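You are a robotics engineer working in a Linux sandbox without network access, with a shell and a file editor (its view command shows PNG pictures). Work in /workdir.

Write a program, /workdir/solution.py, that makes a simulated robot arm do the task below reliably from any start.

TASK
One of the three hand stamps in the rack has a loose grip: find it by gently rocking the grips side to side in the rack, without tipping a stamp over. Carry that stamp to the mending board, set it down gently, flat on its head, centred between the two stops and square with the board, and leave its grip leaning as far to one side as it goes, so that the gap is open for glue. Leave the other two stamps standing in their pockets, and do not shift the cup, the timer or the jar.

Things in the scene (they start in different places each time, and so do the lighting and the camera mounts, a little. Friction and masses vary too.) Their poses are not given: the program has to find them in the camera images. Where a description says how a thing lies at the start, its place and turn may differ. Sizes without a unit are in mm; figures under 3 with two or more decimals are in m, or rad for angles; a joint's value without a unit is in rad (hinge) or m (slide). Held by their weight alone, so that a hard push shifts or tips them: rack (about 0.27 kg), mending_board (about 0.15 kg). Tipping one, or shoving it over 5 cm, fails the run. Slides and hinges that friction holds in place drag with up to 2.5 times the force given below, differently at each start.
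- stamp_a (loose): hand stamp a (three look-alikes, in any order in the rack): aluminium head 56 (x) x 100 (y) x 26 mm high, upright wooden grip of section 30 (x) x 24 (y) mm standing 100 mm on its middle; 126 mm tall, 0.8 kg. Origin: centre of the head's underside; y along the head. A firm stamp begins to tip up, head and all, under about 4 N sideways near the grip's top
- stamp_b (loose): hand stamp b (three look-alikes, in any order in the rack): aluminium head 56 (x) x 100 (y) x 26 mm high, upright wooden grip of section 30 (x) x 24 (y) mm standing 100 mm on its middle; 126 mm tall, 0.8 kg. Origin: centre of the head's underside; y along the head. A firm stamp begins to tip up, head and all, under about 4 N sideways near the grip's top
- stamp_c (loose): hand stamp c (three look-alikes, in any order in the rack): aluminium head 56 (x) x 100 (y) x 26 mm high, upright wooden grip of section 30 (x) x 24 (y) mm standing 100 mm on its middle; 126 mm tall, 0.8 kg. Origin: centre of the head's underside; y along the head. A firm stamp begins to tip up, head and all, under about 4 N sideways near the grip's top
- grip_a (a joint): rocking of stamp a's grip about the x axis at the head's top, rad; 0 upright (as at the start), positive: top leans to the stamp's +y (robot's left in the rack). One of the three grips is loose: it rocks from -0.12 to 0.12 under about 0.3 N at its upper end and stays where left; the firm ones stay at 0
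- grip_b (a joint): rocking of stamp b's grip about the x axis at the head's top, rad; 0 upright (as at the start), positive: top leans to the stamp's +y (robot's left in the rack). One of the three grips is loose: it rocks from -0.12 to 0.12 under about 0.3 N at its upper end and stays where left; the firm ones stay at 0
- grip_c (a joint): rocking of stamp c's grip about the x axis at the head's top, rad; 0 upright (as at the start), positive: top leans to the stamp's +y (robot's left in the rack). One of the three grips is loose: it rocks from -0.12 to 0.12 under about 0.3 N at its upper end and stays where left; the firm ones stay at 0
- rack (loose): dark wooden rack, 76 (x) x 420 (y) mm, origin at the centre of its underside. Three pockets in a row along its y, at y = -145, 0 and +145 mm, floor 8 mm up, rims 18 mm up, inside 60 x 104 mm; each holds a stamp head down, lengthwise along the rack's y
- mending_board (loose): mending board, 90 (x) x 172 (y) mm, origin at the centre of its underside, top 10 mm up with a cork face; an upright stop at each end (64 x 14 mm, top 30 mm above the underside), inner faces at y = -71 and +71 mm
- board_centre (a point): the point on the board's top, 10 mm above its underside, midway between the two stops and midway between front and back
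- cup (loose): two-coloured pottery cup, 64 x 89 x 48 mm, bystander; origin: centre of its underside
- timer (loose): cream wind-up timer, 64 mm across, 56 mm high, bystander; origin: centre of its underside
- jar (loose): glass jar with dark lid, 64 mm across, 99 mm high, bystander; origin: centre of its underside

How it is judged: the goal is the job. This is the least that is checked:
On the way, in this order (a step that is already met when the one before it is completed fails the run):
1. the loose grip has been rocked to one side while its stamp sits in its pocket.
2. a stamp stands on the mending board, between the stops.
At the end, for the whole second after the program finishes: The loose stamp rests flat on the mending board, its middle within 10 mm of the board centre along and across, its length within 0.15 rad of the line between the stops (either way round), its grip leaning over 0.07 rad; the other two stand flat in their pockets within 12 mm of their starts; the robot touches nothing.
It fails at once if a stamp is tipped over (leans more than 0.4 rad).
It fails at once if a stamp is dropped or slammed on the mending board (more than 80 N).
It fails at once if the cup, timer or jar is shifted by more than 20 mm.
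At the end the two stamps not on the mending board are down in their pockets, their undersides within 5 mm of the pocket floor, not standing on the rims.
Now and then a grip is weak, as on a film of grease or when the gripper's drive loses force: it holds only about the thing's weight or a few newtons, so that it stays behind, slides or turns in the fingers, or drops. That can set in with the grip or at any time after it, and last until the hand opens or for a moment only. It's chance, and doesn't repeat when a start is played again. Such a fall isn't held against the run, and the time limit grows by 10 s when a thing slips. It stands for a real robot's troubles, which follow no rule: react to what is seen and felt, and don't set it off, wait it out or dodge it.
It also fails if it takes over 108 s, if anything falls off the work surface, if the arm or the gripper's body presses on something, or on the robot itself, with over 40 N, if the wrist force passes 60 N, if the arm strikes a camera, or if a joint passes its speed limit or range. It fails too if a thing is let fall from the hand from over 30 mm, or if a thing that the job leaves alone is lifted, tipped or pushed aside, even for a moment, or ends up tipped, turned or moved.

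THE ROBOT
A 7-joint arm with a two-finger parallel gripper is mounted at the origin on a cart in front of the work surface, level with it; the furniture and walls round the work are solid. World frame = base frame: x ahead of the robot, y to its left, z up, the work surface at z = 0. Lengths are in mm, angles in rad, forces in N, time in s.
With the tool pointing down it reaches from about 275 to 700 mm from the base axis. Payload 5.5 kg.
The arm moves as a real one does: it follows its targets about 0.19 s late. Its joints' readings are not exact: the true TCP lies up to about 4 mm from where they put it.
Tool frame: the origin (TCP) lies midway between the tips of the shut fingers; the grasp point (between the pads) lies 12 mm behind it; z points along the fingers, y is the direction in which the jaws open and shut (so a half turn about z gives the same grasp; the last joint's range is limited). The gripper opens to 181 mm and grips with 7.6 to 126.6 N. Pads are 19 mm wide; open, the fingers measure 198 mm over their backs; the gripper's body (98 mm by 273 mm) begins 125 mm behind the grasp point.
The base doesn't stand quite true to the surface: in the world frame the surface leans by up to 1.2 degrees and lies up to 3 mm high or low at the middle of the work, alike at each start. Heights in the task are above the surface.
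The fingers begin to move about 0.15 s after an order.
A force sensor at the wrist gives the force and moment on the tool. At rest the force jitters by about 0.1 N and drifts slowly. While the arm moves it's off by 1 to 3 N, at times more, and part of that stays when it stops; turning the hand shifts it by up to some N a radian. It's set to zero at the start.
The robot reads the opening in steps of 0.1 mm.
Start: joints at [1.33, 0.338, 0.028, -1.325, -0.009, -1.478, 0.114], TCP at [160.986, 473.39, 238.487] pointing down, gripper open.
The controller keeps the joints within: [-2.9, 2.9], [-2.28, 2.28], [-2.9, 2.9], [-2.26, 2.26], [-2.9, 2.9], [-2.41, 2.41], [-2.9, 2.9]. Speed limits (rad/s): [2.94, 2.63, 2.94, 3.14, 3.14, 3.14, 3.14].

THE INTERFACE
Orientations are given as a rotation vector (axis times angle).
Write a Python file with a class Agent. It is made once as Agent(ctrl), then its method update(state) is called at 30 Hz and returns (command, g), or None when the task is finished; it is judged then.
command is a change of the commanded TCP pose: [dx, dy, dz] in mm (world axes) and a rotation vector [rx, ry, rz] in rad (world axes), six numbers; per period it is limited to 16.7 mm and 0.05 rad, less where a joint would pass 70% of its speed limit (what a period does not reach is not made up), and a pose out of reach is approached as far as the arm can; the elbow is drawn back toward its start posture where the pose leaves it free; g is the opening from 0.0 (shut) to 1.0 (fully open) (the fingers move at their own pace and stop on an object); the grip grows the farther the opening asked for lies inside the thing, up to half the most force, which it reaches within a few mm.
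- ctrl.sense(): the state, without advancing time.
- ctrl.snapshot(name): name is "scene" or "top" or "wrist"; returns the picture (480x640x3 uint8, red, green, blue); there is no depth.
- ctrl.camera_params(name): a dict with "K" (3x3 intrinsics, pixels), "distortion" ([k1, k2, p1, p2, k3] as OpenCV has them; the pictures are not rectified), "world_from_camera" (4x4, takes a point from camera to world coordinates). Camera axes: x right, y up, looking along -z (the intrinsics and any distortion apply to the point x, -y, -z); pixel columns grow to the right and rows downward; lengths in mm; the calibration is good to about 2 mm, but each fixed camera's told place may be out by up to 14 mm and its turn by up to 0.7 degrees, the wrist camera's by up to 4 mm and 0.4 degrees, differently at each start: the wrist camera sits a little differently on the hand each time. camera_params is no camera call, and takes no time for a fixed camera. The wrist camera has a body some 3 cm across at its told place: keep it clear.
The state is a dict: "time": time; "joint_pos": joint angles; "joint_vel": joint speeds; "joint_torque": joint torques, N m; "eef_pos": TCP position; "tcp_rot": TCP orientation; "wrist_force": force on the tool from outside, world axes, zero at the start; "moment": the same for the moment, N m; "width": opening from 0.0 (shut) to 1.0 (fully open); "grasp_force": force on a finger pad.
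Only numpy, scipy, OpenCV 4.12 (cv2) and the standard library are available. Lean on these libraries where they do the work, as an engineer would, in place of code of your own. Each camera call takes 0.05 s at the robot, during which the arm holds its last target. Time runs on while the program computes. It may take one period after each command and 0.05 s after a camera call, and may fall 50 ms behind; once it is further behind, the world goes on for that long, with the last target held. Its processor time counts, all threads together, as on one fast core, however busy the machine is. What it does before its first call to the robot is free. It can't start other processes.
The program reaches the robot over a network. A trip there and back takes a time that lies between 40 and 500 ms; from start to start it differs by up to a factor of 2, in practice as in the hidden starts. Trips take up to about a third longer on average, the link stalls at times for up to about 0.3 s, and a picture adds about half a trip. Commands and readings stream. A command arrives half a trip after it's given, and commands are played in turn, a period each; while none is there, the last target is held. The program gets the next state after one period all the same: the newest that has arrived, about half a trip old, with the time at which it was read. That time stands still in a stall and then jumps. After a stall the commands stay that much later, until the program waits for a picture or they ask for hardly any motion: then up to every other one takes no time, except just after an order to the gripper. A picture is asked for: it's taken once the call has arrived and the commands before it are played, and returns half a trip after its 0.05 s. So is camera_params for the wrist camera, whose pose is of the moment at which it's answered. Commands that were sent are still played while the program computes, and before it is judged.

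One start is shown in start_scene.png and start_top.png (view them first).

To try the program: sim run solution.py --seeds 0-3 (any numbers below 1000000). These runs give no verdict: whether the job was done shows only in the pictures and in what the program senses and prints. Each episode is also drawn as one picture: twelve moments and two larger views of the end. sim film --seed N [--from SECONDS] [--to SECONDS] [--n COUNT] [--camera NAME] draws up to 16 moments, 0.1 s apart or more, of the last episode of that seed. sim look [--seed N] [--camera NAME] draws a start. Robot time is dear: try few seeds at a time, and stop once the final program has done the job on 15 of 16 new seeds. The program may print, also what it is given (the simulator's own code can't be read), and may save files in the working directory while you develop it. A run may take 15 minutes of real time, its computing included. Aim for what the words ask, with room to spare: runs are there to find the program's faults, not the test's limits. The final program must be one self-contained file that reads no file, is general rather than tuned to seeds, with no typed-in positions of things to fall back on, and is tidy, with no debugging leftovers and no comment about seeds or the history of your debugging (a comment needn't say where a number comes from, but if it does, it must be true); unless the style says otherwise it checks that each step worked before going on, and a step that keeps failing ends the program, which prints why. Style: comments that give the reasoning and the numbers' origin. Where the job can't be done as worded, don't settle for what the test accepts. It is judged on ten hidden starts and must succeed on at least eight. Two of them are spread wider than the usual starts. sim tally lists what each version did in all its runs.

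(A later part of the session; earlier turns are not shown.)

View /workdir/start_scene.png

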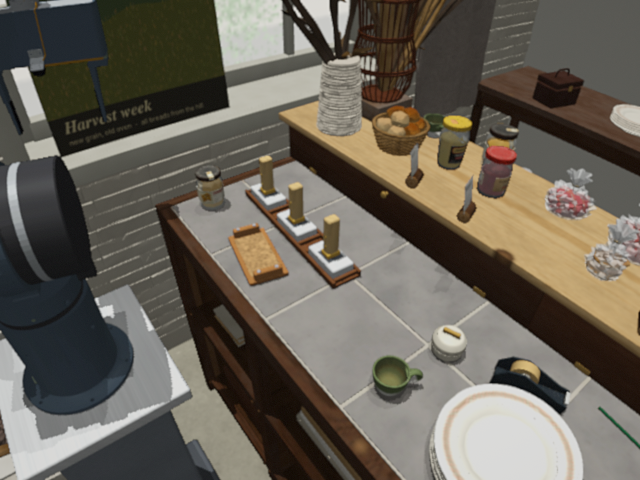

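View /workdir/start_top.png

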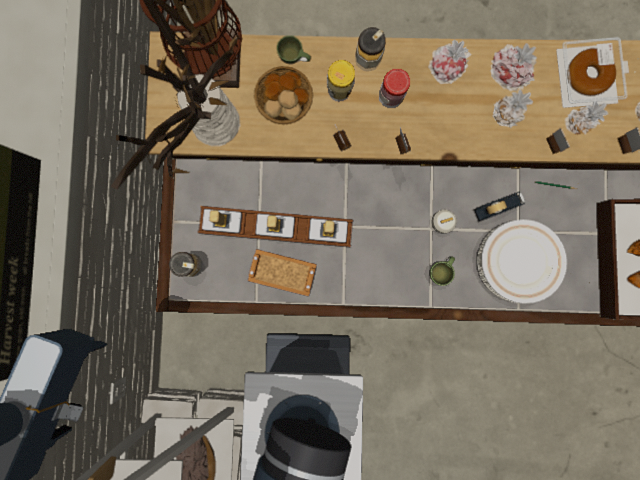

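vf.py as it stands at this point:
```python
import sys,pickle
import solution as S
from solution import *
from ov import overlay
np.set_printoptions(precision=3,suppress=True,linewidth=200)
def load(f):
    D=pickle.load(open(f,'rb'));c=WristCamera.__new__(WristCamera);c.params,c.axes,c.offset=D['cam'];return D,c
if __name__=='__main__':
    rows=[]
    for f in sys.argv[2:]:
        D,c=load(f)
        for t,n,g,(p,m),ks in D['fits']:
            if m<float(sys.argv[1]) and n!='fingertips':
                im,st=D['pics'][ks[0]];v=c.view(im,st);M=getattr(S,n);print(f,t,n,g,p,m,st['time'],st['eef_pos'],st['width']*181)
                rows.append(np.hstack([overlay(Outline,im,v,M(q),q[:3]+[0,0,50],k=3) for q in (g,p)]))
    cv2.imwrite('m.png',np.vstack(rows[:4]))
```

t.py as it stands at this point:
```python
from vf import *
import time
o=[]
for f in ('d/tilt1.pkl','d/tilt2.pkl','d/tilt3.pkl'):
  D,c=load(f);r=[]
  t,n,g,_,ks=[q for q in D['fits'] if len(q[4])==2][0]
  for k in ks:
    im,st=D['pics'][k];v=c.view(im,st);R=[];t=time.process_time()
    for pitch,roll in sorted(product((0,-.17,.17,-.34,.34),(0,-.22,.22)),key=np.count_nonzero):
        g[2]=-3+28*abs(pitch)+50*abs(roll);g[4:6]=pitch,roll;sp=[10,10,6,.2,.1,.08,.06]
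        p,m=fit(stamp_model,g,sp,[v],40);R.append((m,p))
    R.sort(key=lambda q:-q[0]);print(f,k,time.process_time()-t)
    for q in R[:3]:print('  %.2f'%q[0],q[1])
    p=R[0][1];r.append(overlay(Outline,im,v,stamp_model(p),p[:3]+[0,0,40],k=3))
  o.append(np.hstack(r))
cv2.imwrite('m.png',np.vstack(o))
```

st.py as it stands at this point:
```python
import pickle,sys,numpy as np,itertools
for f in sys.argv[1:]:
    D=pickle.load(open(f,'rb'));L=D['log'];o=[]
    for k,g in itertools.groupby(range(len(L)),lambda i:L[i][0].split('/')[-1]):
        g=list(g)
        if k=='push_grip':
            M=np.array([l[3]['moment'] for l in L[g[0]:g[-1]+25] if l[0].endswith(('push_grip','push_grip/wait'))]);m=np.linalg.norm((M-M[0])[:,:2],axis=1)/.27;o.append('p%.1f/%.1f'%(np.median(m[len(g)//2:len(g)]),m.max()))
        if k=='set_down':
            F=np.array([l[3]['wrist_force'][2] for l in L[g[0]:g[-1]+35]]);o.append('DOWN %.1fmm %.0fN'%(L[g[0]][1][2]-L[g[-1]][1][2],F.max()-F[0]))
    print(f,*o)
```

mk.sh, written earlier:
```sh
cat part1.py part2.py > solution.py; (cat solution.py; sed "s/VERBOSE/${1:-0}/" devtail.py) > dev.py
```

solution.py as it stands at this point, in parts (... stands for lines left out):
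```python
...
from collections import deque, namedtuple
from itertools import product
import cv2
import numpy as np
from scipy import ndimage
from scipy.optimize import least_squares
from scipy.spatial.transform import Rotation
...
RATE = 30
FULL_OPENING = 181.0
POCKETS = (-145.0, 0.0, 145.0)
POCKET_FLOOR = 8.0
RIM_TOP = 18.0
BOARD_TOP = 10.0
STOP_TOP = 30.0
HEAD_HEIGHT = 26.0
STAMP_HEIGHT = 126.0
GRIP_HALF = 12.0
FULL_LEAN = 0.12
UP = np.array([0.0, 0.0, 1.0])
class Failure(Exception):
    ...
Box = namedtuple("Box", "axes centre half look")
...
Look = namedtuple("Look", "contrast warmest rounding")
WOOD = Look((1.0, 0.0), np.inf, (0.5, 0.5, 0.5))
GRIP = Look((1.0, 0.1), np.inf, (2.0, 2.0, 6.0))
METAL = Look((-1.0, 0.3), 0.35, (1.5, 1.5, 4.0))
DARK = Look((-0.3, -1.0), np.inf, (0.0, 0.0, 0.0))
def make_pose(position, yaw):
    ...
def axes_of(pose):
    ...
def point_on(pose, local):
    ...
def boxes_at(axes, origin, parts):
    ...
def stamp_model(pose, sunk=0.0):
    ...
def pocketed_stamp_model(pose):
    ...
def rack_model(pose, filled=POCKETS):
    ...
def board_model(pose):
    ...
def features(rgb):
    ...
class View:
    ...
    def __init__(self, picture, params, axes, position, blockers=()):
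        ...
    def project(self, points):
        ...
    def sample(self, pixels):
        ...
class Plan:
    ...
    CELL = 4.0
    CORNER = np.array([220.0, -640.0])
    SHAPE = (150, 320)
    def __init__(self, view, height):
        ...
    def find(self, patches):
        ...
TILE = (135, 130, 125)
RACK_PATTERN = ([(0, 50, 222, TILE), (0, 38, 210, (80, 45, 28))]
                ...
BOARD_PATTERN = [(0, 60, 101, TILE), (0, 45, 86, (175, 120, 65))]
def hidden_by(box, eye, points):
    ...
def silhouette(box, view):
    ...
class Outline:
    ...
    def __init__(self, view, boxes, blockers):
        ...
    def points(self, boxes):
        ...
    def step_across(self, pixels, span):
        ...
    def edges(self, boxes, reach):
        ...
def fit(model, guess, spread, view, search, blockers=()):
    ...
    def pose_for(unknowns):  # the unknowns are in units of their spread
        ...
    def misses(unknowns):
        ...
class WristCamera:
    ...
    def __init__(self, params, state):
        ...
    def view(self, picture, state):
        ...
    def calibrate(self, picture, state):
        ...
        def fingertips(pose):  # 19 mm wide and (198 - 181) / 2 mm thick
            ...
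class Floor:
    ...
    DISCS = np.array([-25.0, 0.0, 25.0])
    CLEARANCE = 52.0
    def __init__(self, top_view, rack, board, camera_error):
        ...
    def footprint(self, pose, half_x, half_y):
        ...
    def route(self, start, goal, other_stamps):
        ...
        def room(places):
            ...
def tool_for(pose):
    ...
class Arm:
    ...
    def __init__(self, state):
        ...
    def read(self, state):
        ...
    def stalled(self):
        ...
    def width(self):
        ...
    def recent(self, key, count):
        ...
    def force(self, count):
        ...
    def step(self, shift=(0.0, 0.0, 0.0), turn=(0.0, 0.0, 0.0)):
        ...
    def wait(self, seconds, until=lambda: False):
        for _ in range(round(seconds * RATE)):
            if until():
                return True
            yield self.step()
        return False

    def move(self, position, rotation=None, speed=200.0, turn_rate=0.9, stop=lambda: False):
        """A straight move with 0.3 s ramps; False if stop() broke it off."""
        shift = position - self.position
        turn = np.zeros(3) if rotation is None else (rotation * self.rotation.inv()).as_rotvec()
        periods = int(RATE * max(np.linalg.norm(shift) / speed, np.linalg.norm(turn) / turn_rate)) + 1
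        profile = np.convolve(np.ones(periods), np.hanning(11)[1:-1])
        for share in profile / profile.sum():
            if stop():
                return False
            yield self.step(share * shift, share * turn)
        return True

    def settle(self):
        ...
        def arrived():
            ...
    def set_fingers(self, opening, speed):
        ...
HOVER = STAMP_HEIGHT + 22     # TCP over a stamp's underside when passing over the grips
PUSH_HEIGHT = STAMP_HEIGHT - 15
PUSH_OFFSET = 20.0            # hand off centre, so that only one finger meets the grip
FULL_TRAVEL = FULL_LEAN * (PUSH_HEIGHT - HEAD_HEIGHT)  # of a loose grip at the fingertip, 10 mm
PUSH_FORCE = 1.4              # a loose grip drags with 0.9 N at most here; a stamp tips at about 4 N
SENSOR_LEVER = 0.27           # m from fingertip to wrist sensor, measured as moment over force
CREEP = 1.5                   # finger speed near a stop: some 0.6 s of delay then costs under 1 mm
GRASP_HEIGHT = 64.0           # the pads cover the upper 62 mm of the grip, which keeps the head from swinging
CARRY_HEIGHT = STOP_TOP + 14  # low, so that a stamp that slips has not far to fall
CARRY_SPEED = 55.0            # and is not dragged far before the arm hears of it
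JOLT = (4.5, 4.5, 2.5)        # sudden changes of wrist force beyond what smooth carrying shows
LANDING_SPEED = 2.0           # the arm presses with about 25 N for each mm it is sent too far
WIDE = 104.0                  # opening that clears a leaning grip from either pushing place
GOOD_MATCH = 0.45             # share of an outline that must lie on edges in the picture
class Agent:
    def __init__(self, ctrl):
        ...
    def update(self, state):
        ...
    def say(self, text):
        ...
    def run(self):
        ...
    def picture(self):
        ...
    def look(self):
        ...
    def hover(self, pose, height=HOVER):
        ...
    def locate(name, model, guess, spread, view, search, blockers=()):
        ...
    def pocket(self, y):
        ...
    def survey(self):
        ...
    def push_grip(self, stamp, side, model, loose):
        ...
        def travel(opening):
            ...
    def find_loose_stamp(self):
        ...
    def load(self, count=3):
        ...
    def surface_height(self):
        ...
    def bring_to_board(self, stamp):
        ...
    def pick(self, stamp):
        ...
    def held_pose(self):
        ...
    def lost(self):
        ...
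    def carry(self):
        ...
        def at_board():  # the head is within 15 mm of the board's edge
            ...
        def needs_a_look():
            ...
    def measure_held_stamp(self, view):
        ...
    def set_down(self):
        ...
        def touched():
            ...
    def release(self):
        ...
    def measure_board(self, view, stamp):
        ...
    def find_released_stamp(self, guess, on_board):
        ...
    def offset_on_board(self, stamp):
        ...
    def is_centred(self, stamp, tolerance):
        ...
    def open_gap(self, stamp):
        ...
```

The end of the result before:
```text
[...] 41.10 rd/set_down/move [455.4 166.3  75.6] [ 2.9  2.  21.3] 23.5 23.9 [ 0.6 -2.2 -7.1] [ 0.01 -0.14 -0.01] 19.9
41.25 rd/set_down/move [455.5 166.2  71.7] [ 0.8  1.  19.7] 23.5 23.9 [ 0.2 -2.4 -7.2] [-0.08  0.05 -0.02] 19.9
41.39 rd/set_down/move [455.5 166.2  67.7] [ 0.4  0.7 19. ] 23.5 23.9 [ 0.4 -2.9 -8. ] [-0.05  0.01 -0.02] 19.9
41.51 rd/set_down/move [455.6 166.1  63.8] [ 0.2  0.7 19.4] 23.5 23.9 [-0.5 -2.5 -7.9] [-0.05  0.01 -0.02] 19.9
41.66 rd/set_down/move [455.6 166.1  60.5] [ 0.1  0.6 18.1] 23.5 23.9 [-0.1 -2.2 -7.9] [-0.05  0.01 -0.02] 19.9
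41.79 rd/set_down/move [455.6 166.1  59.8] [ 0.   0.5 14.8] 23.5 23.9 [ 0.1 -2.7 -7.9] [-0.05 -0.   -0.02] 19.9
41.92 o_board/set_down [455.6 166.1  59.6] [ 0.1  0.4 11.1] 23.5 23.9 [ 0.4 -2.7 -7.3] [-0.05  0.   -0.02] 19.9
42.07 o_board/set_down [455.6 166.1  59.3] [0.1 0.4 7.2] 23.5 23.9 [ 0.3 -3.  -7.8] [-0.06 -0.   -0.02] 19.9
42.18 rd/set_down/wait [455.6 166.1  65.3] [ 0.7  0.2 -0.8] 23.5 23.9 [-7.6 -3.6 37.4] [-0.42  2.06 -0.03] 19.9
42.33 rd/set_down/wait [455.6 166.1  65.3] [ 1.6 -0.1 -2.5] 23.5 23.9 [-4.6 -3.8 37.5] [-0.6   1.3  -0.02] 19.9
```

```bash
cd /workdir; cat > t.py <<'E'
from vf import *
import glob,time
o=[]
for f in sorted(glob.glob('d/r_*'))[:15]:
    D,c=load(f);im,p=D['ext'][0];T=p['world_from_camera'];v=View(im,p,T[:3,:3],T[:3,3])
    (r,a),(b,e)=Plan(v,26).find(RACK_PATTERN),Plan(v,10).find(BOARD_PATTERN);R,B=D['rack'],D['board']
    F=Floor(v,r,b,(R-r+B-b)[:2]/2);P=Plan(v,70)
    m=np.uint8(v.sample(v.project(np.dstack([P.xy,np.full(P.SHAPE,70.)]))))[...,::-1].copy();m[F.things,0]=255
    m=cv2.resize(m,None,fx=2,fy=2);S_=[np.r_[point_on(R,[0,y,8]),R[3:]] for y in POCKETS];t=time.process_time()
    for k in range(3):
        w=F.route(S_[k],B,S_[:k]+S_[k+1:])
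        if w is None: print('none');continue
        cv2.polylines(m,[np.int32((np.vstack([S_[k][:2],w[:,:2]])-F.xy[0,0])[:,::-1]/2)],0,(0,0,255))
    print(round(a,2),round(e,2),(R-r)[:4],(B-b)[:4],round(time.process_time()-t,2));o.append(m)
cv2.imwrite('m.png',np.vstack([np.hstack(o[i:i+3]) for i in range(0,15,3)]))
E
python3 t.py; sed -n '/^# -* task/,$p' solution.py; awk 'length>118' solution.py
```

View /workdir/m.png

```text
none
0.67 0.75 [14.934 -0.41  -8.653 -0.03 ] [ 14.719  -1.28  -10.52   -0.   ] 0.03
0.78 0.78 [  1.326 -11.912  -7.094  -0.011] [  0.214 -13.592  -6.553  -0.007] 0.02
0.76 0.76 [-0.349  7.37  -7.701  0.007] [-2.617  4.714 -9.443  0.004] 0.02
0.76 0.73 [-1.797  1.449 -9.33   0.027] [ -2.495  -2.576 -11.019   0.029] 0.01
0.83 0.79 [-2.912 -9.077 -7.725  0.005] [ -1.931 -10.798  -7.069  -0.02 ] 0.02
0.69 0.77 [-14.478  -3.161  -7.081  -0.019] [-17.152  -5.034  -5.628  -0.006] 0.01
0.81 0.85 [-2.407  6.05  -7.108 -0.003] [ 0.346  4.742 -7.867  0.018] 0.02
0.8 0.82 [-3.83  -7.456 -6.94  -0.004] [-1.816 -5.425 -7.292  0.008] 0.02
0.64 0.79 [-12.679  -5.126  -6.764   0.03 ] [-11.341   0.05   -4.829   0.023] 0.02
0.81 0.81 [-1.168 -2.497 -6.738  0.012] [-2.902 -6.615 -8.912  0.034] 0.02
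0.81 0.83 [-8.761 -0.178 -7.617  0.013] [-5.711  1.275 -6.978 -0.018] 0.02
0.71 0.78 [  6.464 -16.518 -11.081   0.025] [  5.259 -18.778  -5.246  -0.012] 0.03
0.8 0.85 [  6.774  -4.872 -16.355   0.026] [ 7.308 -4.723 -5.294  0.008] 0.02
0.74 0.84 [-14.852  -6.815  -6.6    -0.011] [-15.15   -8.628  -6.015  -0.016] 0.02
0.71 0.84 [-2.322 14.707 -6.679  0.026] [-4.057 10.511 -8.528  0.001] 0.02
# ---------------------------------------------------------------- task

HOVER = STAMP_HEIGHT + 22     # TCP over a stamp's underside when passing over the grips
PUSH_HEIGHT = STAMP_HEIGHT - 15
PUSH_OFFSET = 20.0            # hand off centre, so that only one finger meets the grip
FULL_TRAVEL = FULL_LEAN * (PUSH_HEIGHT - HEAD_HEIGHT)  # of a loose grip at the fingertip, 10 mm
PUSH_FORCE = 1.4              # a loose grip drags with 0.9 N at most here; a stamp tips at about 4 N
SENSOR_LEVER = 0.27           # m from fingertip to wrist sensor, measured as moment over force
CREEP = 1.5                   # finger speed near a stop: some 0.6 s of delay then costs under 1 mm
GRASP_HEIGHT = 64.0           # the pads cover the upper 62 mm of the grip, which keeps the head from swinging
CARRY_HEIGHT = STOP_TOP + 14  # low, so that a stamp that slips has not far to fall
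CARRY_SPEED = 55.0            # and is not dragged far before the arm hears of it
JOLT = (4.5, 4.5, 2.5)        # sudden changes of wrist force beyond what smooth carrying shows
LANDING_SPEED = 2.0           # the arm presses with about 25 N for each mm it is sent too far
WIDE = 104.0                  # opening that clears a leaning grip from either pushing place
GOOD_MATCH = 0.45             # share of an outline that must lie on edges in the picture


class Agent:
    def __init__(self, ctrl):
        self.ctrl = ctrl
        self.arm = Arm(ctrl.sense())
        self.camera = WristCamera(ctrl.camera_params("wrist"), self.arm.state)
        self.rack = self.board = self.floor = None
        self.firm_pockets = []
        self.empty_hand = 0.0  # vertical wrist force with nothing held
        self.weight = 0.0
        self.script = self.run()

    def update(self, state):
        self.arm.read(state)
        command = next(self.script, None)
        return None if command is None else (command, self.arm.opening / FULL_OPENING)

    def say(self, text):
        print(f"{self.arm.state['time']:5.1f} s: {text}")

    def run(self):
        try:
            yield from self.survey()
            stamp = yield from self.find_loose_stamp()
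            stamp = yield from self.bring_to_board(stamp)
            yield from self.open_gap(stamp)
        except Failure as failure:
            self.say(f"giving up: {failure}")

    # ---- looking

    def picture(self):
        """A wrist picture and the state that goes with it; the arm must be at rest."""
        picture = self.ctrl.snapshot("wrist")
        self.arm.read(self.ctrl.sense())
        return picture, self.arm.state

    def look(self):
        yield from self.arm.settle()
        return self.camera.view(*self.picture())

    def hover(self, pose, height=HOVER):
        self.arm.opening = WIDE
        level = make_pose(pose[:3], pose[3])
        yield from self.arm.move(pose[:3] + height * UP, tool_for(level), speed=280.0)

    @staticmethod
    def locate(name, model, guess, spread, view, search, blockers=()):
        pose, matched = fit(model, guess, spread, view, search, blockers)
        if matched < GOOD_MATCH:
            pose, matched = fit(model, pose, 2 * np.array(spread), view, search + 10, blockers)
        if matched < GOOD_MATCH:
            raise Failure(f"the wrist camera does not find the {name}")
        return pose

    def pocket(self, y):
        return np.r_[point_on(self.rack, [0, y, POCKET_FLOOR]), self.rack[3:]]

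    def survey(self):
        """Find rack and board from the top, then calibrate the wrist camera and measure them with it."""
        params = self.ctrl.camera_params("top")
        told = np.asarray(params["world_from_camera"], float)
        top = View(self.ctrl.snapshot("top"), params, told[:3, :3], told[:3, 3])
        rack, rack_score = Plan(top, HEAD_HEIGHT).find(RACK_PATTERN)
        board, board_score = Plan(top, BOARD_TOP).find(BOARD_PATTERN)
        if min(rack_score, board_score) < 0.4:
            raise Failure("the top camera does not show both the rack and the board")

        # The top camera may be out by 14 mm and 0.7 degrees, 31 mm in all: hence the wide search.
        height = HOVER + POCKET_FLOOR + 10
        spread = [10, 10, 8, 0.05, 0.01, 0.01, 0]
        yield from self.hover(board, height)
        yield from self.arm.settle()
        picture = self.picture()
        if not self.camera.calibrate(*picture):
            raise Failure("the wrist camera does not find the fingertips")
        self.board = self.locate("board", board_model, board, spread, self.camera.view(*picture), 40)
        yield from self.hover(rack, height)
        view = yield from self.look()
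        self.rack = self.locate("rack", rack_model, rack, spread, view, 40)
        self.floor = Floor(top, rack, board, (self.rack - rack + self.board - board)[:2] / 2)

    # ---- rocking

    def push_grip(self, stamp, side, model, loose):
        """Push a grip towards side * y with one finger until it resists.

        Returns how far the fingertip got past the place of the upright grip's face.
        """
        arm = self.arm
        arm.opening = WIDE
        place = point_on(stamp, [0, side * PUSH_OFFSET, PUSH_HEIGHT])
        yield from arm.move(place, tool_for(stamp), speed=120.0)
        view = yield from self.look()
        # Measured afresh at each place, because the joints' error changes as the arm moves.
        seen = self.locate("grip", model, stamp, [4, 4, 2, 0.03, 0, 0, 0.04], view, 7.5)
        direction = side * axes_of(seen)[:, 1]

        def travel(opening):
            return (arm.state["eef_pos"] - seen[:3]) @ direction - opening / 2 + GRIP_HALF

        face = side * seen[6] * (PUSH_HEIGHT - HEAD_HEIGHT)
        yield from arm.set_fingers(2 * (travel(0.0) - face + 2.0), speed=100.0)  # 2 mm short of the grip
        # The moment tells the push about five times more finely than the force does.
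        per_newton = np.cross(UP, direction) / SENSOR_LEVER
        unloaded = np.median(arm.recent("moment", 12) @ per_newton)
        limit, strongest = FULL_TRAVEL + 2.5, 0.0
        for _ in range(15 * RATE):
            push = np.median(arm.recent("moment", 3) @ per_newton) - unloaded
            strongest = max(strongest, push)
            if push > PUSH_FORCE or travel(arm.width) > limit - 0.3:
                break
            # Creep wherever the grip may stop: upright if it is firm, at full lean if it is loose.
            ordered = travel(arm.opening)
            free = (loose or ordered > face + 3.0) and ordered < FULL_TRAVEL - 2.0
            if ordered < limit and not arm.stalled:
                arm.opening -= 2 * (10.0 if free and loose else 4.0 if free else CREEP) / RATE
            yield arm.step()

        pushed, reached = arm.width, travel(arm.width)
        arm.opening = WIDE
        if not (yield from arm.wait(2.0, lambda: arm.width > pushed + 1.0)):  # off the grip before the arm moves
            raise Failure("the fingers do not open")
        if strongest < 0.15:
            raise Failure("the finger does not meet the grip")
        return reached

    def find_loose_stamp(self):
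        """Rock the grips to both sides in turn; the loose one has some 20 mm of play, a firm one none."""
        for y in sorted(POCKETS, key=abs):
            stamp = self.pocket(y)
            yield from self.hover(stamp)
            yield from self.arm.wait(0.2)
            play = 0.0
            for side in (1, -1):
                travel = yield from self.push_grip(stamp, side, pocketed_stamp_model, loose=stamp[6] != 0)
                play += travel
                stamp[6] = side * FULL_LEAN * (travel > FULL_TRAVEL / 2)
            self.say(f"the grip in the pocket at {y:+.0f} mm has {play:.1f} mm of play")
            if play > FULL_TRAVEL:
                self.firm_pockets = [other for other in POCKETS if other != y]
                return stamp
            yield from self.arm.move(point_on(stamp, [0, 0, HOVER]))
        raise Failure("none of the three grips is loose")

    # ---- carrying

    def load(self, count=3):
        """The weight that hangs on the hand."""
        return self.empty_hand - self.arm.force(count)[2]

    def surface_height(self):
        return max(self.rack[2], self.board[2])

    def bring_to_board(self, stamp):
        """Pick and place until the stamp is seen standing centred; after a slip, start from where it is."""
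        for _ in range(5):
            arrived = (yield from self.pick(stamp)) and (yield from self.carry()) and (yield from self.set_down())
            guess = yield from self.release()
            stamp = yield from self.find_released_stamp(guess, arrived)
            if self.is_centred(stamp, 5.0):
                return stamp
            self.say("the stamp is not centred on the board" if arrived else "the stamp slipped")
        raise Failure("five tries did not get the stamp onto the middle of the board")

    def pick(self, stamp):
        """Grasp the grip, which also rights it, and lift; True if the stamp's weight comes along."""
        arm = self.arm
        arm.opening = WIDE
        if arm.position[2] > stamp[2] + STAMP_HEIGHT:
            yield from arm.move(point_on(stamp, [0, 0, HOVER]), tool_for(stamp))
        yield from arm.move(point_on(stamp, [0, 0, GRASP_HEIGHT]), tool_for(stamp), speed=120.0)
        view = yield from self.look()
        seen, matched = fit(pocketed_stamp_model, stamp, [4, 4, 2, 0.03, 0, 0, 0.04], view, 7.5)
        if matched > GOOD_MATCH and np.linalg.norm((seen - stamp)[:2]) > 1.5:  # a pocket has 2 mm of room
            yield from arm.move(arm.position + (seen - stamp)[:3] * [1, 1, 0])
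        yield from arm.set_fingers(56.0, speed=200.0)
        self.empty_hand = arm.force(10)[2]
        yield from arm.set_fingers(2 * GRIP_HALF - 8, speed=45.0)
        yield from arm.wait(1.5, lambda: arm.width < 2 * GRIP_HALF + 2 and np.ptp(arm.recent("width", 4)) < 0.002)

        height = self.surface_height() + CARRY_HEIGHT + GRASP_HEIGHT
        yield from arm.move(np.r_[arm.position[:2], height], tool_for(make_pose(stamp[:3], stamp[3])),
                            speed=50.0, turn_rate=0.4)
        yield from arm.settle()
        self.weight = self.load(5)
        return self.weight > 4.5  # 0.8 kg weighs 7.8 N

    def held_pose(self):
        """Where the stamp is if it still sits in the hand as it was grasped."""
        across = Rotation.from_rotvec(self.arm.state["tcp_rot"]).apply([1, 0, 0])
        return make_pose(self.arm.state["eef_pos"] - GRASP_HEIGHT * UP, np.arctan2(across[1], across[0]))

    def lost(self):
        return self.load() < 0.45 * self.weight  # the sensor is off by up to 3 N in motion

    def carry(self):
        """Take the stamp over the middle of the board; False if it has slipped down onto something."""
        arm = self.arm
        low, start = arm.position[2], self.held_pose()
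        route = self.floor.route(start, self.board, [self.pocket(y) for y in self.firm_pockets])
        if route is None:  # hemmed in: go over the top of everything
            high = low - CARRY_HEIGHT + POCKET_FLOOR + HOVER
            way = [(start, high), (self.board, high), (self.board, low)]
            places = [make_pose([*pose[:2], z], pose[3]) for pose, z in way]
        else:
            places = [make_pose([x, y, low], yaw) for x, y, yaw in route]

        def at_board():  # the head is within 15 mm of the board's edge
            return np.all(abs(self.offset_on_board(arm.position)[:2]) < [45 + 28 + 15, 86 + 50 + 15])

        def needs_a_look():
            jolted = np.any(abs(arm.force(1) - arm.force(12)) > JOLT)
            return self.lost() or jolted or (at_board() and not looked_at_board)

        # A stamp that has slid down would catch on a rim or shove the board, so its height is
        # checked after the lift, after every jolt, and before it crosses the board's edge.
        raised = 0.0
        for _ in range(12):
            view = yield from self.look()
            held = self.measure_held_stamp(view)
            slid = self.held_pose()[2] - held[2] - raised
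            propped = (slid > 10.0 or abs(held[4]) > 0.15) and self.load() < 0.8 * self.weight
            if self.lost() or propped or held[2] < self.surface_height() + BOARD_TOP + 4:
                return False
            if slid > 5.0:
                raised += slid
                yield from arm.move(arm.position + slid * UP, speed=50.0)
                continue
            looked_at_board = at_board()
            while (yield from arm.move(places[0][:3] + raised * UP, tool_for(places[0]),
                                       CARRY_SPEED, 0.4, needs_a_look)):
                places.pop(0)
                if not places:
                    return True
        raise Failure("the stamp keeps catching on something on its way to the board")

    def measure_held_stamp(self, view):
        """The stamp may have slid down in the fingers, but not up; in doubt take the lowest place."""
        grasped = self.held_pose()
        guesses = [make_pose(grasped[:3] - slid * UP, grasped[3]) for slid in (0, 12, 24, 36)]
        fits = [fit(stamp_model, guess, [3, 1, 6, 0.02, 0.02, 0.02, 0.02], view, 5) for guess in guesses]
        needed = max(max(matched for _, matched in fits) - 0.06, GOOD_MATCH)
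        held = min((pose for pose, matched in fits if matched >= needed), key=lambda pose: pose[2], default=grasped)
        held[2] = min(held[2], grasped[2])
        return held

    def set_down(self):
        """Line the head up with the board in one picture, then lower it until the board takes the weight."""
        arm = self.arm
        view = yield from self.look()
        if self.lost():
            return False
        held = self.measure_held_stamp(view)
        self.measure_board(view, held)
        arm.opening = arm.width - 0.25  # a light grip lets the pads slide if the board comes too soon
        goal = arm.state["eef_pos"] + point_on(self.board, [0, 0, BOARD_TOP]) - held[:3]
        # Stop short: heights from one picture are good to about 3 mm, and a tilted head hangs lower.
        goal[2] = min(goal[2] + 5.5 + 28 * abs(held[4]) + 50 * abs(held[5]), arm.position[2])
        turn = Rotation.from_rotvec((self.board[3] - held[3]) * UP)
        hanging = self.load(10)

        def touched():
            return self.load(2) < hanging - 2.5

        yield from arm.move(goal, turn * arm.rotation, 30.0, 0.4, touched)
        while not touched():
            if arm.position[2] < self.board[2] + BOARD_TOP + GRASP_HEIGHT - 20:
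                return False
            yield arm.step(-UP * (0.0 if arm.stalled else LANDING_SPEED) / RATE)
        # Take back what was ordered while the news of the touch was on its way.
        yield arm.step(UP * max(arm.state["eef_pos"][2] - 0.3 - arm.position[2], 0.0))
        yield from arm.wait(0.3)
        return True

    def release(self):
        """Open and rise clear of the grip; returns where the stamp should be."""
        arm = self.arm
        guess = self.held_pose()
        yield from arm.set_fingers(36.0, speed=50.0)
        arm.opening = WIDE
        if not (yield from arm.wait(2.5, lambda: arm.width > 70)):
            raise Failure("the fingers do not open")
        yield from arm.move(np.r_[arm.position[:2], self.surface_height() + STOP_TOP + STAMP_HEIGHT + 10])
        return guess

    def measure_board(self, view, stamp):
        pose, matched = fit(board_model, self.board, [5, 5, 2, 0.05, 0, 0, 0], view, 30, stamp_model(stamp))
        if matched > GOOD_MATCH:
            self.board = pose

    def find_released_stamp(self, guess, on_board):
        """Find the stamp near where the hand last felt it: standing flat, or with one edge propped up."""
        view = yield from self.look()
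        others = rack_model(self.rack, self.firm_pockets)
        stamp, best = None, 0.0
        if on_board:
            guess[2] = self.board[2] + BOARD_TOP
            stamp, best = fit(stamp_model, guess, [5, 5, 3, 0.05, 0.01, 0.01, 0.05], view, 15, others)
        if best < 0.65:
            for pitch, roll in sorted(product((0, -0.17, 0.17, -0.34, 0.34), (0, -0.22, 0.22)), key=np.linalg.norm):
                guess[2] = self.surface_height() + BOARD_TOP / 2 + 28 * abs(pitch) + 50 * abs(roll)
                guess[4:6] = pitch, roll
                pose, matched = fit(stamp_model, guess, [10, 10, 6, 0.2, 0.1, 0.08, 0.06], view, 50, others)
                mistaken = any(np.linalg.norm((pose - self.pocket(y))[:2]) < 35 for y in self.firm_pockets)
                if matched > best + 0.02 and not mistaken:  # more tilt has to earn its place
                    stamp, best = pose, matched
                if best > 0.85:
                    break
        if best < GOOD_MATCH:
            raise Failure("the stamp is not standing where it left the hand")
        if np.linalg.norm((stamp - self.board)[:2]) < 140:  # it may have nudged the board
            self.measure_board(view, stamp)
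        return stamp

    def offset_on_board(self, stamp):
        return (stamp[:3] - point_on(self.board, [0, 0, BOARD_TOP])) @ axes_of(self.board)

    def is_centred(self, stamp, tolerance):
        return (np.all(abs(self.offset_on_board(stamp)[:2]) < tolerance)
                and np.all(abs(stamp[3:6] - self.board[3:6]) < 0.07))

    # ---- leaning

    def open_gap(self, stamp):
        """Push the grip to its stop, rise, and check the result in a picture."""
        for _ in range(3):
            yield from self.push_grip(stamp, 1, stamp_model, loose=True)
            yield from self.hover(stamp)
            view = yield from self.look()
            guesses = [np.r_[stamp[:6], lean] for lean in (FULL_LEAN / 4, FULL_LEAN * 3 / 4)]
            stamp, matched = max((fit(stamp_model, guess, [4, 4, 2, 0.03, 0, 0, 0.1], view, 7.5)
                                  for guess in guesses), key=lambda result: result[1])
            self.measure_board(view, stamp)
            if matched > GOOD_MATCH and not self.is_centred(stamp, 8.0):
                stamp = yield from self.bring_to_board(stamp)
            elif matched > GOOD_MATCH and stamp[6] > 0.8 * FULL_LEAN:
                across, along, _ = self.offset_on_board(stamp)
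                self.say(f"done: off centre {across:+.1f} mm across and {along:+.1f} mm along, "
                         f"turned {stamp[3] - self.board[3]:+.3f} rad, grip leaning {stamp[6]:.3f} rad")
                return
        raise Failure("the grip is not seen leaning at its stop")
```

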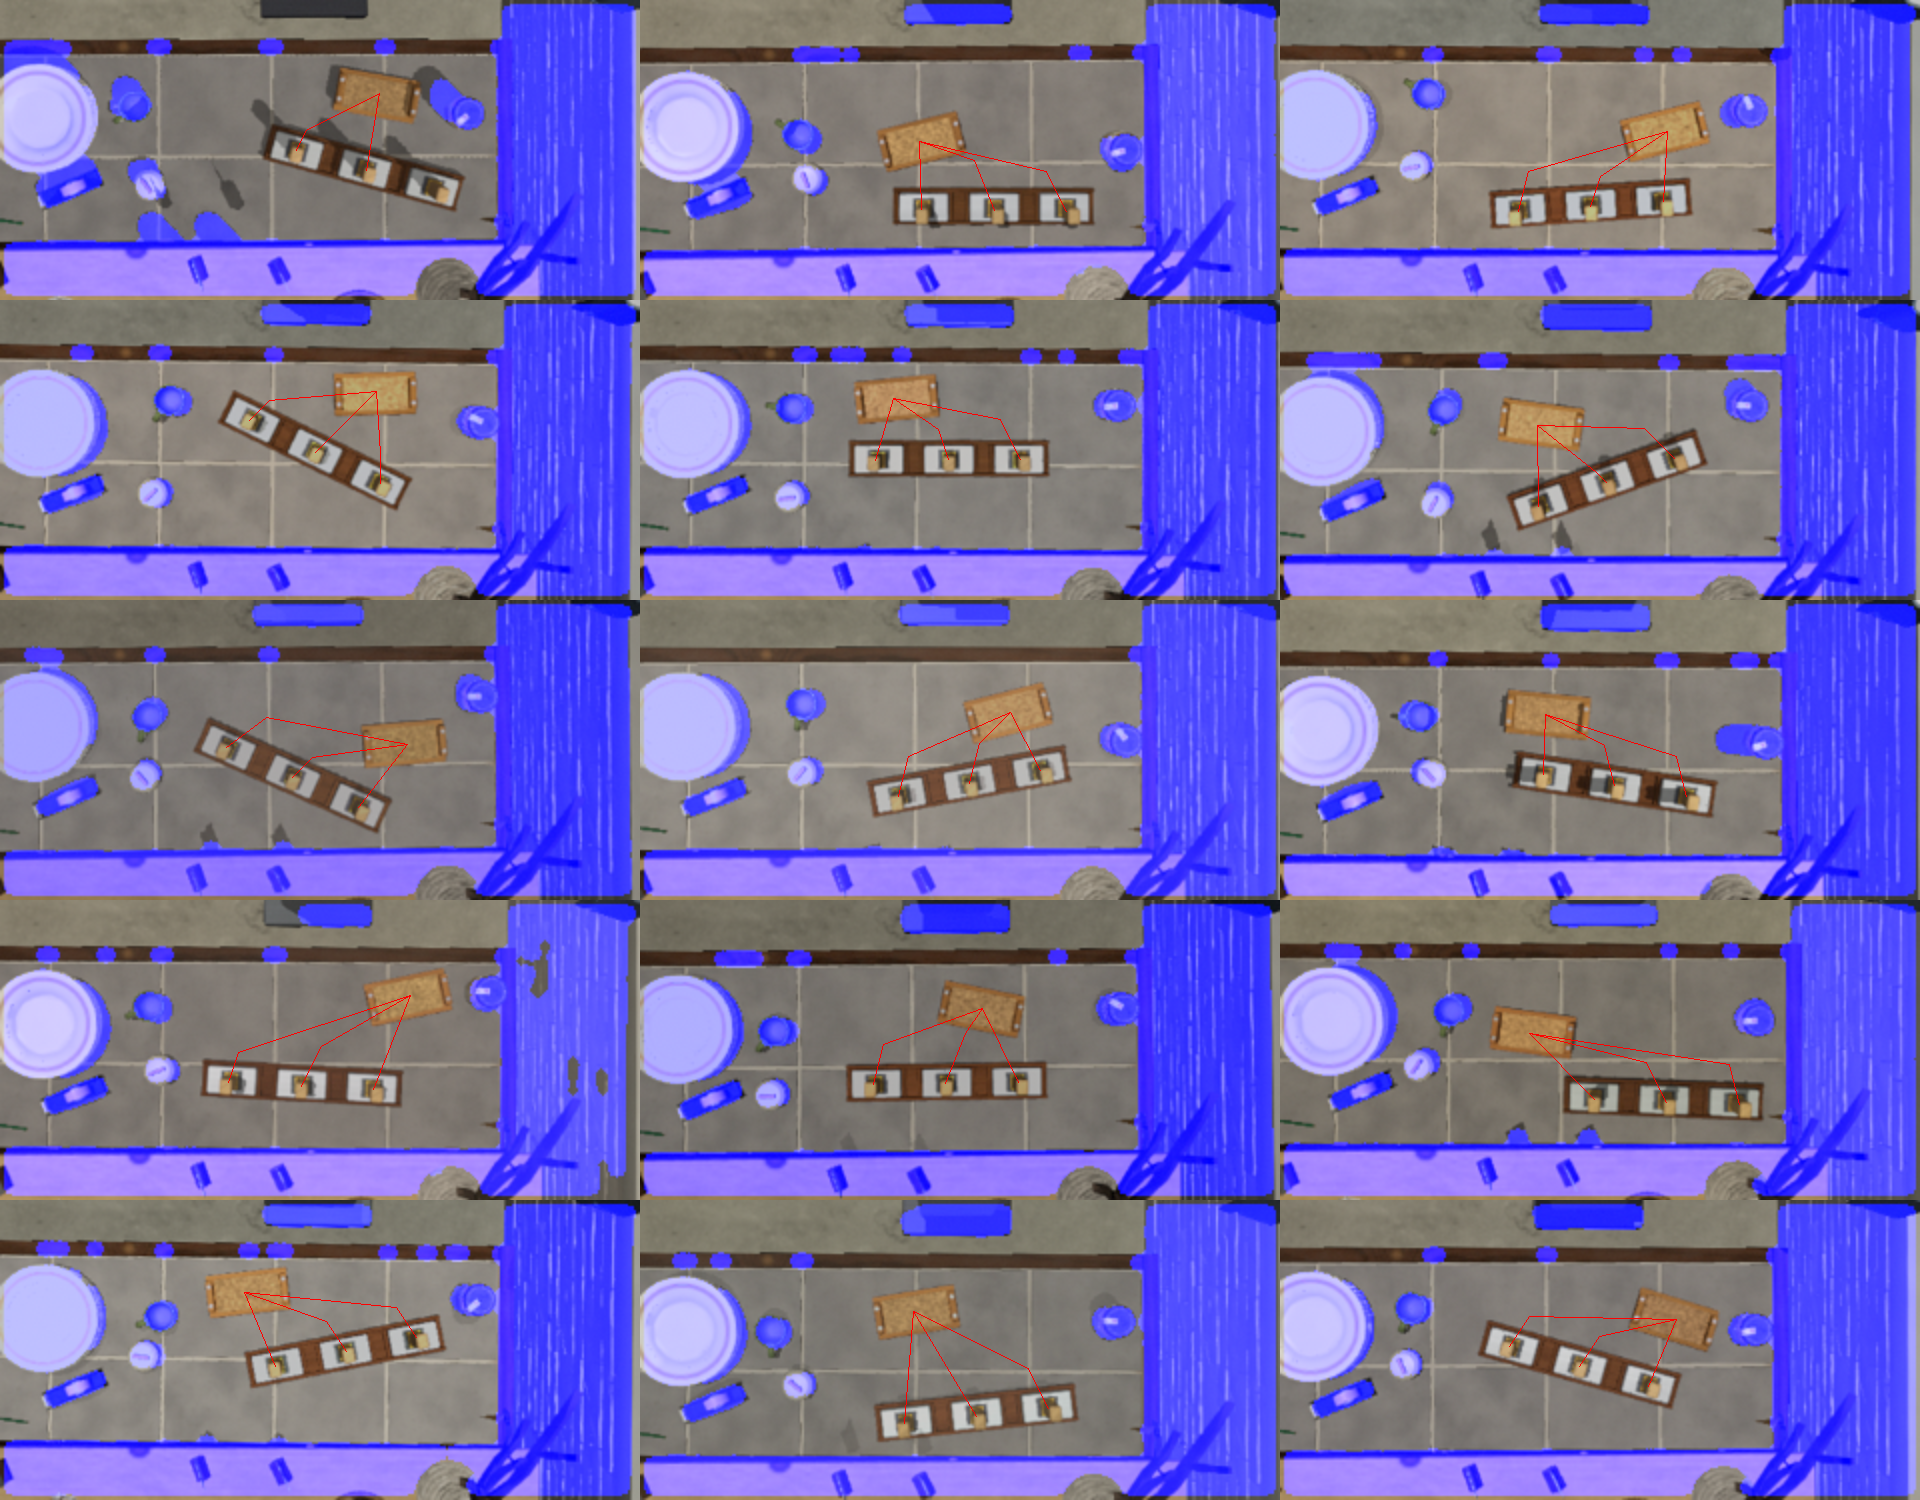

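```bash
cd /workdir; python3 - <<'E'
def rep(a,b):
    global s
    assert s.count(a)==1,a
    s=s.replace(a,b)
s=open('part2.py').read()
a=s.index('    def set_down(');b=s.index('    def release(')
s=s[:a]+'''    def set_down(self):
        """Line the head up with the board in one picture, then lower it until the board takes the weight."""
        def touched():
            return self.load(2) < hanging - 2.5

        arm = self.arm
        arm.opening = arm.width - 0.25  # about 20 N of grip: the pads slide if the board comes too soon
        for _ in range(4):
            view = yield from self.look()
            if self.lost():
                return False
            hanging = self.load(10)
            held = self.measure_held_stamp(view)
            self.measure_board(view, held)
            goal = arm.state["eef_pos"] + point_on(self.board, [0, 0, BOARD_TOP]) - held[:3]
            # Stop short: heights from one picture are good to about 3 mm, and a tilted head hangs lower.
            goal[2] = min(goal[2] + 5.5 + 28 * abs(held[4]) + 50 * abs(held[5]), arm.position[2])
            turn = Rotation.from_rotvec((self.board[3] - held[3]) * UP)
            yield from arm.move(goal, turn * arm.rotation, 30.0, 0.4, touched)
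            while not touched():
                if arm.position[2] < self.board[2] + BOARD_TOP + GRASP_HEIGHT - 10:
                    return False
                yield arm.step(-UP * (0.0 if arm.stalled else LANDING_SPEED) / RATE)
            # Take back what was ordered while the news of the touch was on its way.
            touch_height = arm.state["eef_pos"][2]
            yield from arm.move(np.r_[arm.position[:2], max(touch_height - 0.3, arm.position[2])], speed=50.0, ramp=1)
            yield from arm.wait(0.3)
            if touch_height < goal[2] + 1.5:  # a touch higher up was a jolt or a slide: look again
                return True
        raise Failure("the stamp does not come down onto the board")

'''+s[b:]
rep('''stop=lambda: False):
        """A straight move with 0.3 s ramps; False if stop() broke it off."""''','''stop=lambda: False, ramp=9):
        """A straight move, speeding up and slowing down over ramp periods; False if stop() broke it off."""''')
rep("np.hanning(11)","np.hanning(ramp + 2)")
rep("self.weight > 4.5  # 0.8 kg weighs 7.8 N","self.weight > 3.9  # half of what 0.8 kg weighs")
rep("# the pads cover the upper 62 mm of the grip, which keeps the head from swinging","# the pads hold the grip's upper 62 mm, more than the stamp is lifted")
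rep("view, search, blockers=()):","view, search):")
rep("view, search, blockers)","view, search)")
rep("search + 10, blockers)","search + 10)")
rep("            yield from self.arm.wait(0.2)\n","            yield from self.arm.wait(0.2)  # the arm lags, and must not cut the corner on its way down\n")
rep("        yield from arm.set_fingers(56.0, speed=200.0)\n","        yield from arm.set_fingers(56.0, speed=200.0)  # 4 mm short of a fully leaning grip\n")
open('part2.py','w').write(s)
E
sh mk.sh 0; sed 's/if route is None:/if True:/' dev.py > slip.py; sim run slip.py --seeds 11; python3 st.py d/r_4016_13572.pkl
```

```text
seed 11: ran (74.28 s, 2.21 s of it while the program computed)
  peaks (forces smoothed over 0.04 s; joint_speed as a share of its limit): {'wrist_N': 21.54, 'joint_speed': 0.25}
  printed:
     21.5 s: the grip in the pocket at +0 mm has -0.4 mm of play
     37.9 s: the grip in the pocket at -145 mm has 19.6 mm of play
       fit 43.4 stamp_model [532.144 -42.205   2.644  -0.27    0.001  -0.004   0.011] 0.58
       fit 48.8 stamp_model [499.883  15.141 137.387  -0.276  -0.005  -0.02    0.005] 0.6
       fit 55.3 stamp_model [416.416 122.79    2.217  -0.181  -0.002  -0.004   0.013] 0.58
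     72.7 s: done: off centre -1.0 mm across and +0.7 mm along, turned +0.010 rad, grip leaning 0.122 rad
    d/r_4016_13572.pkl
seed 11 drawn, picture: /workdir/pics/film_29_11.png
1 run
d/r_4016_13572.pkl p0.0/1.9 p0.0/2.5 p0.6/2.0 p0.6/1.5 DOWN 7.2mm 28N p0.7/2.1
```

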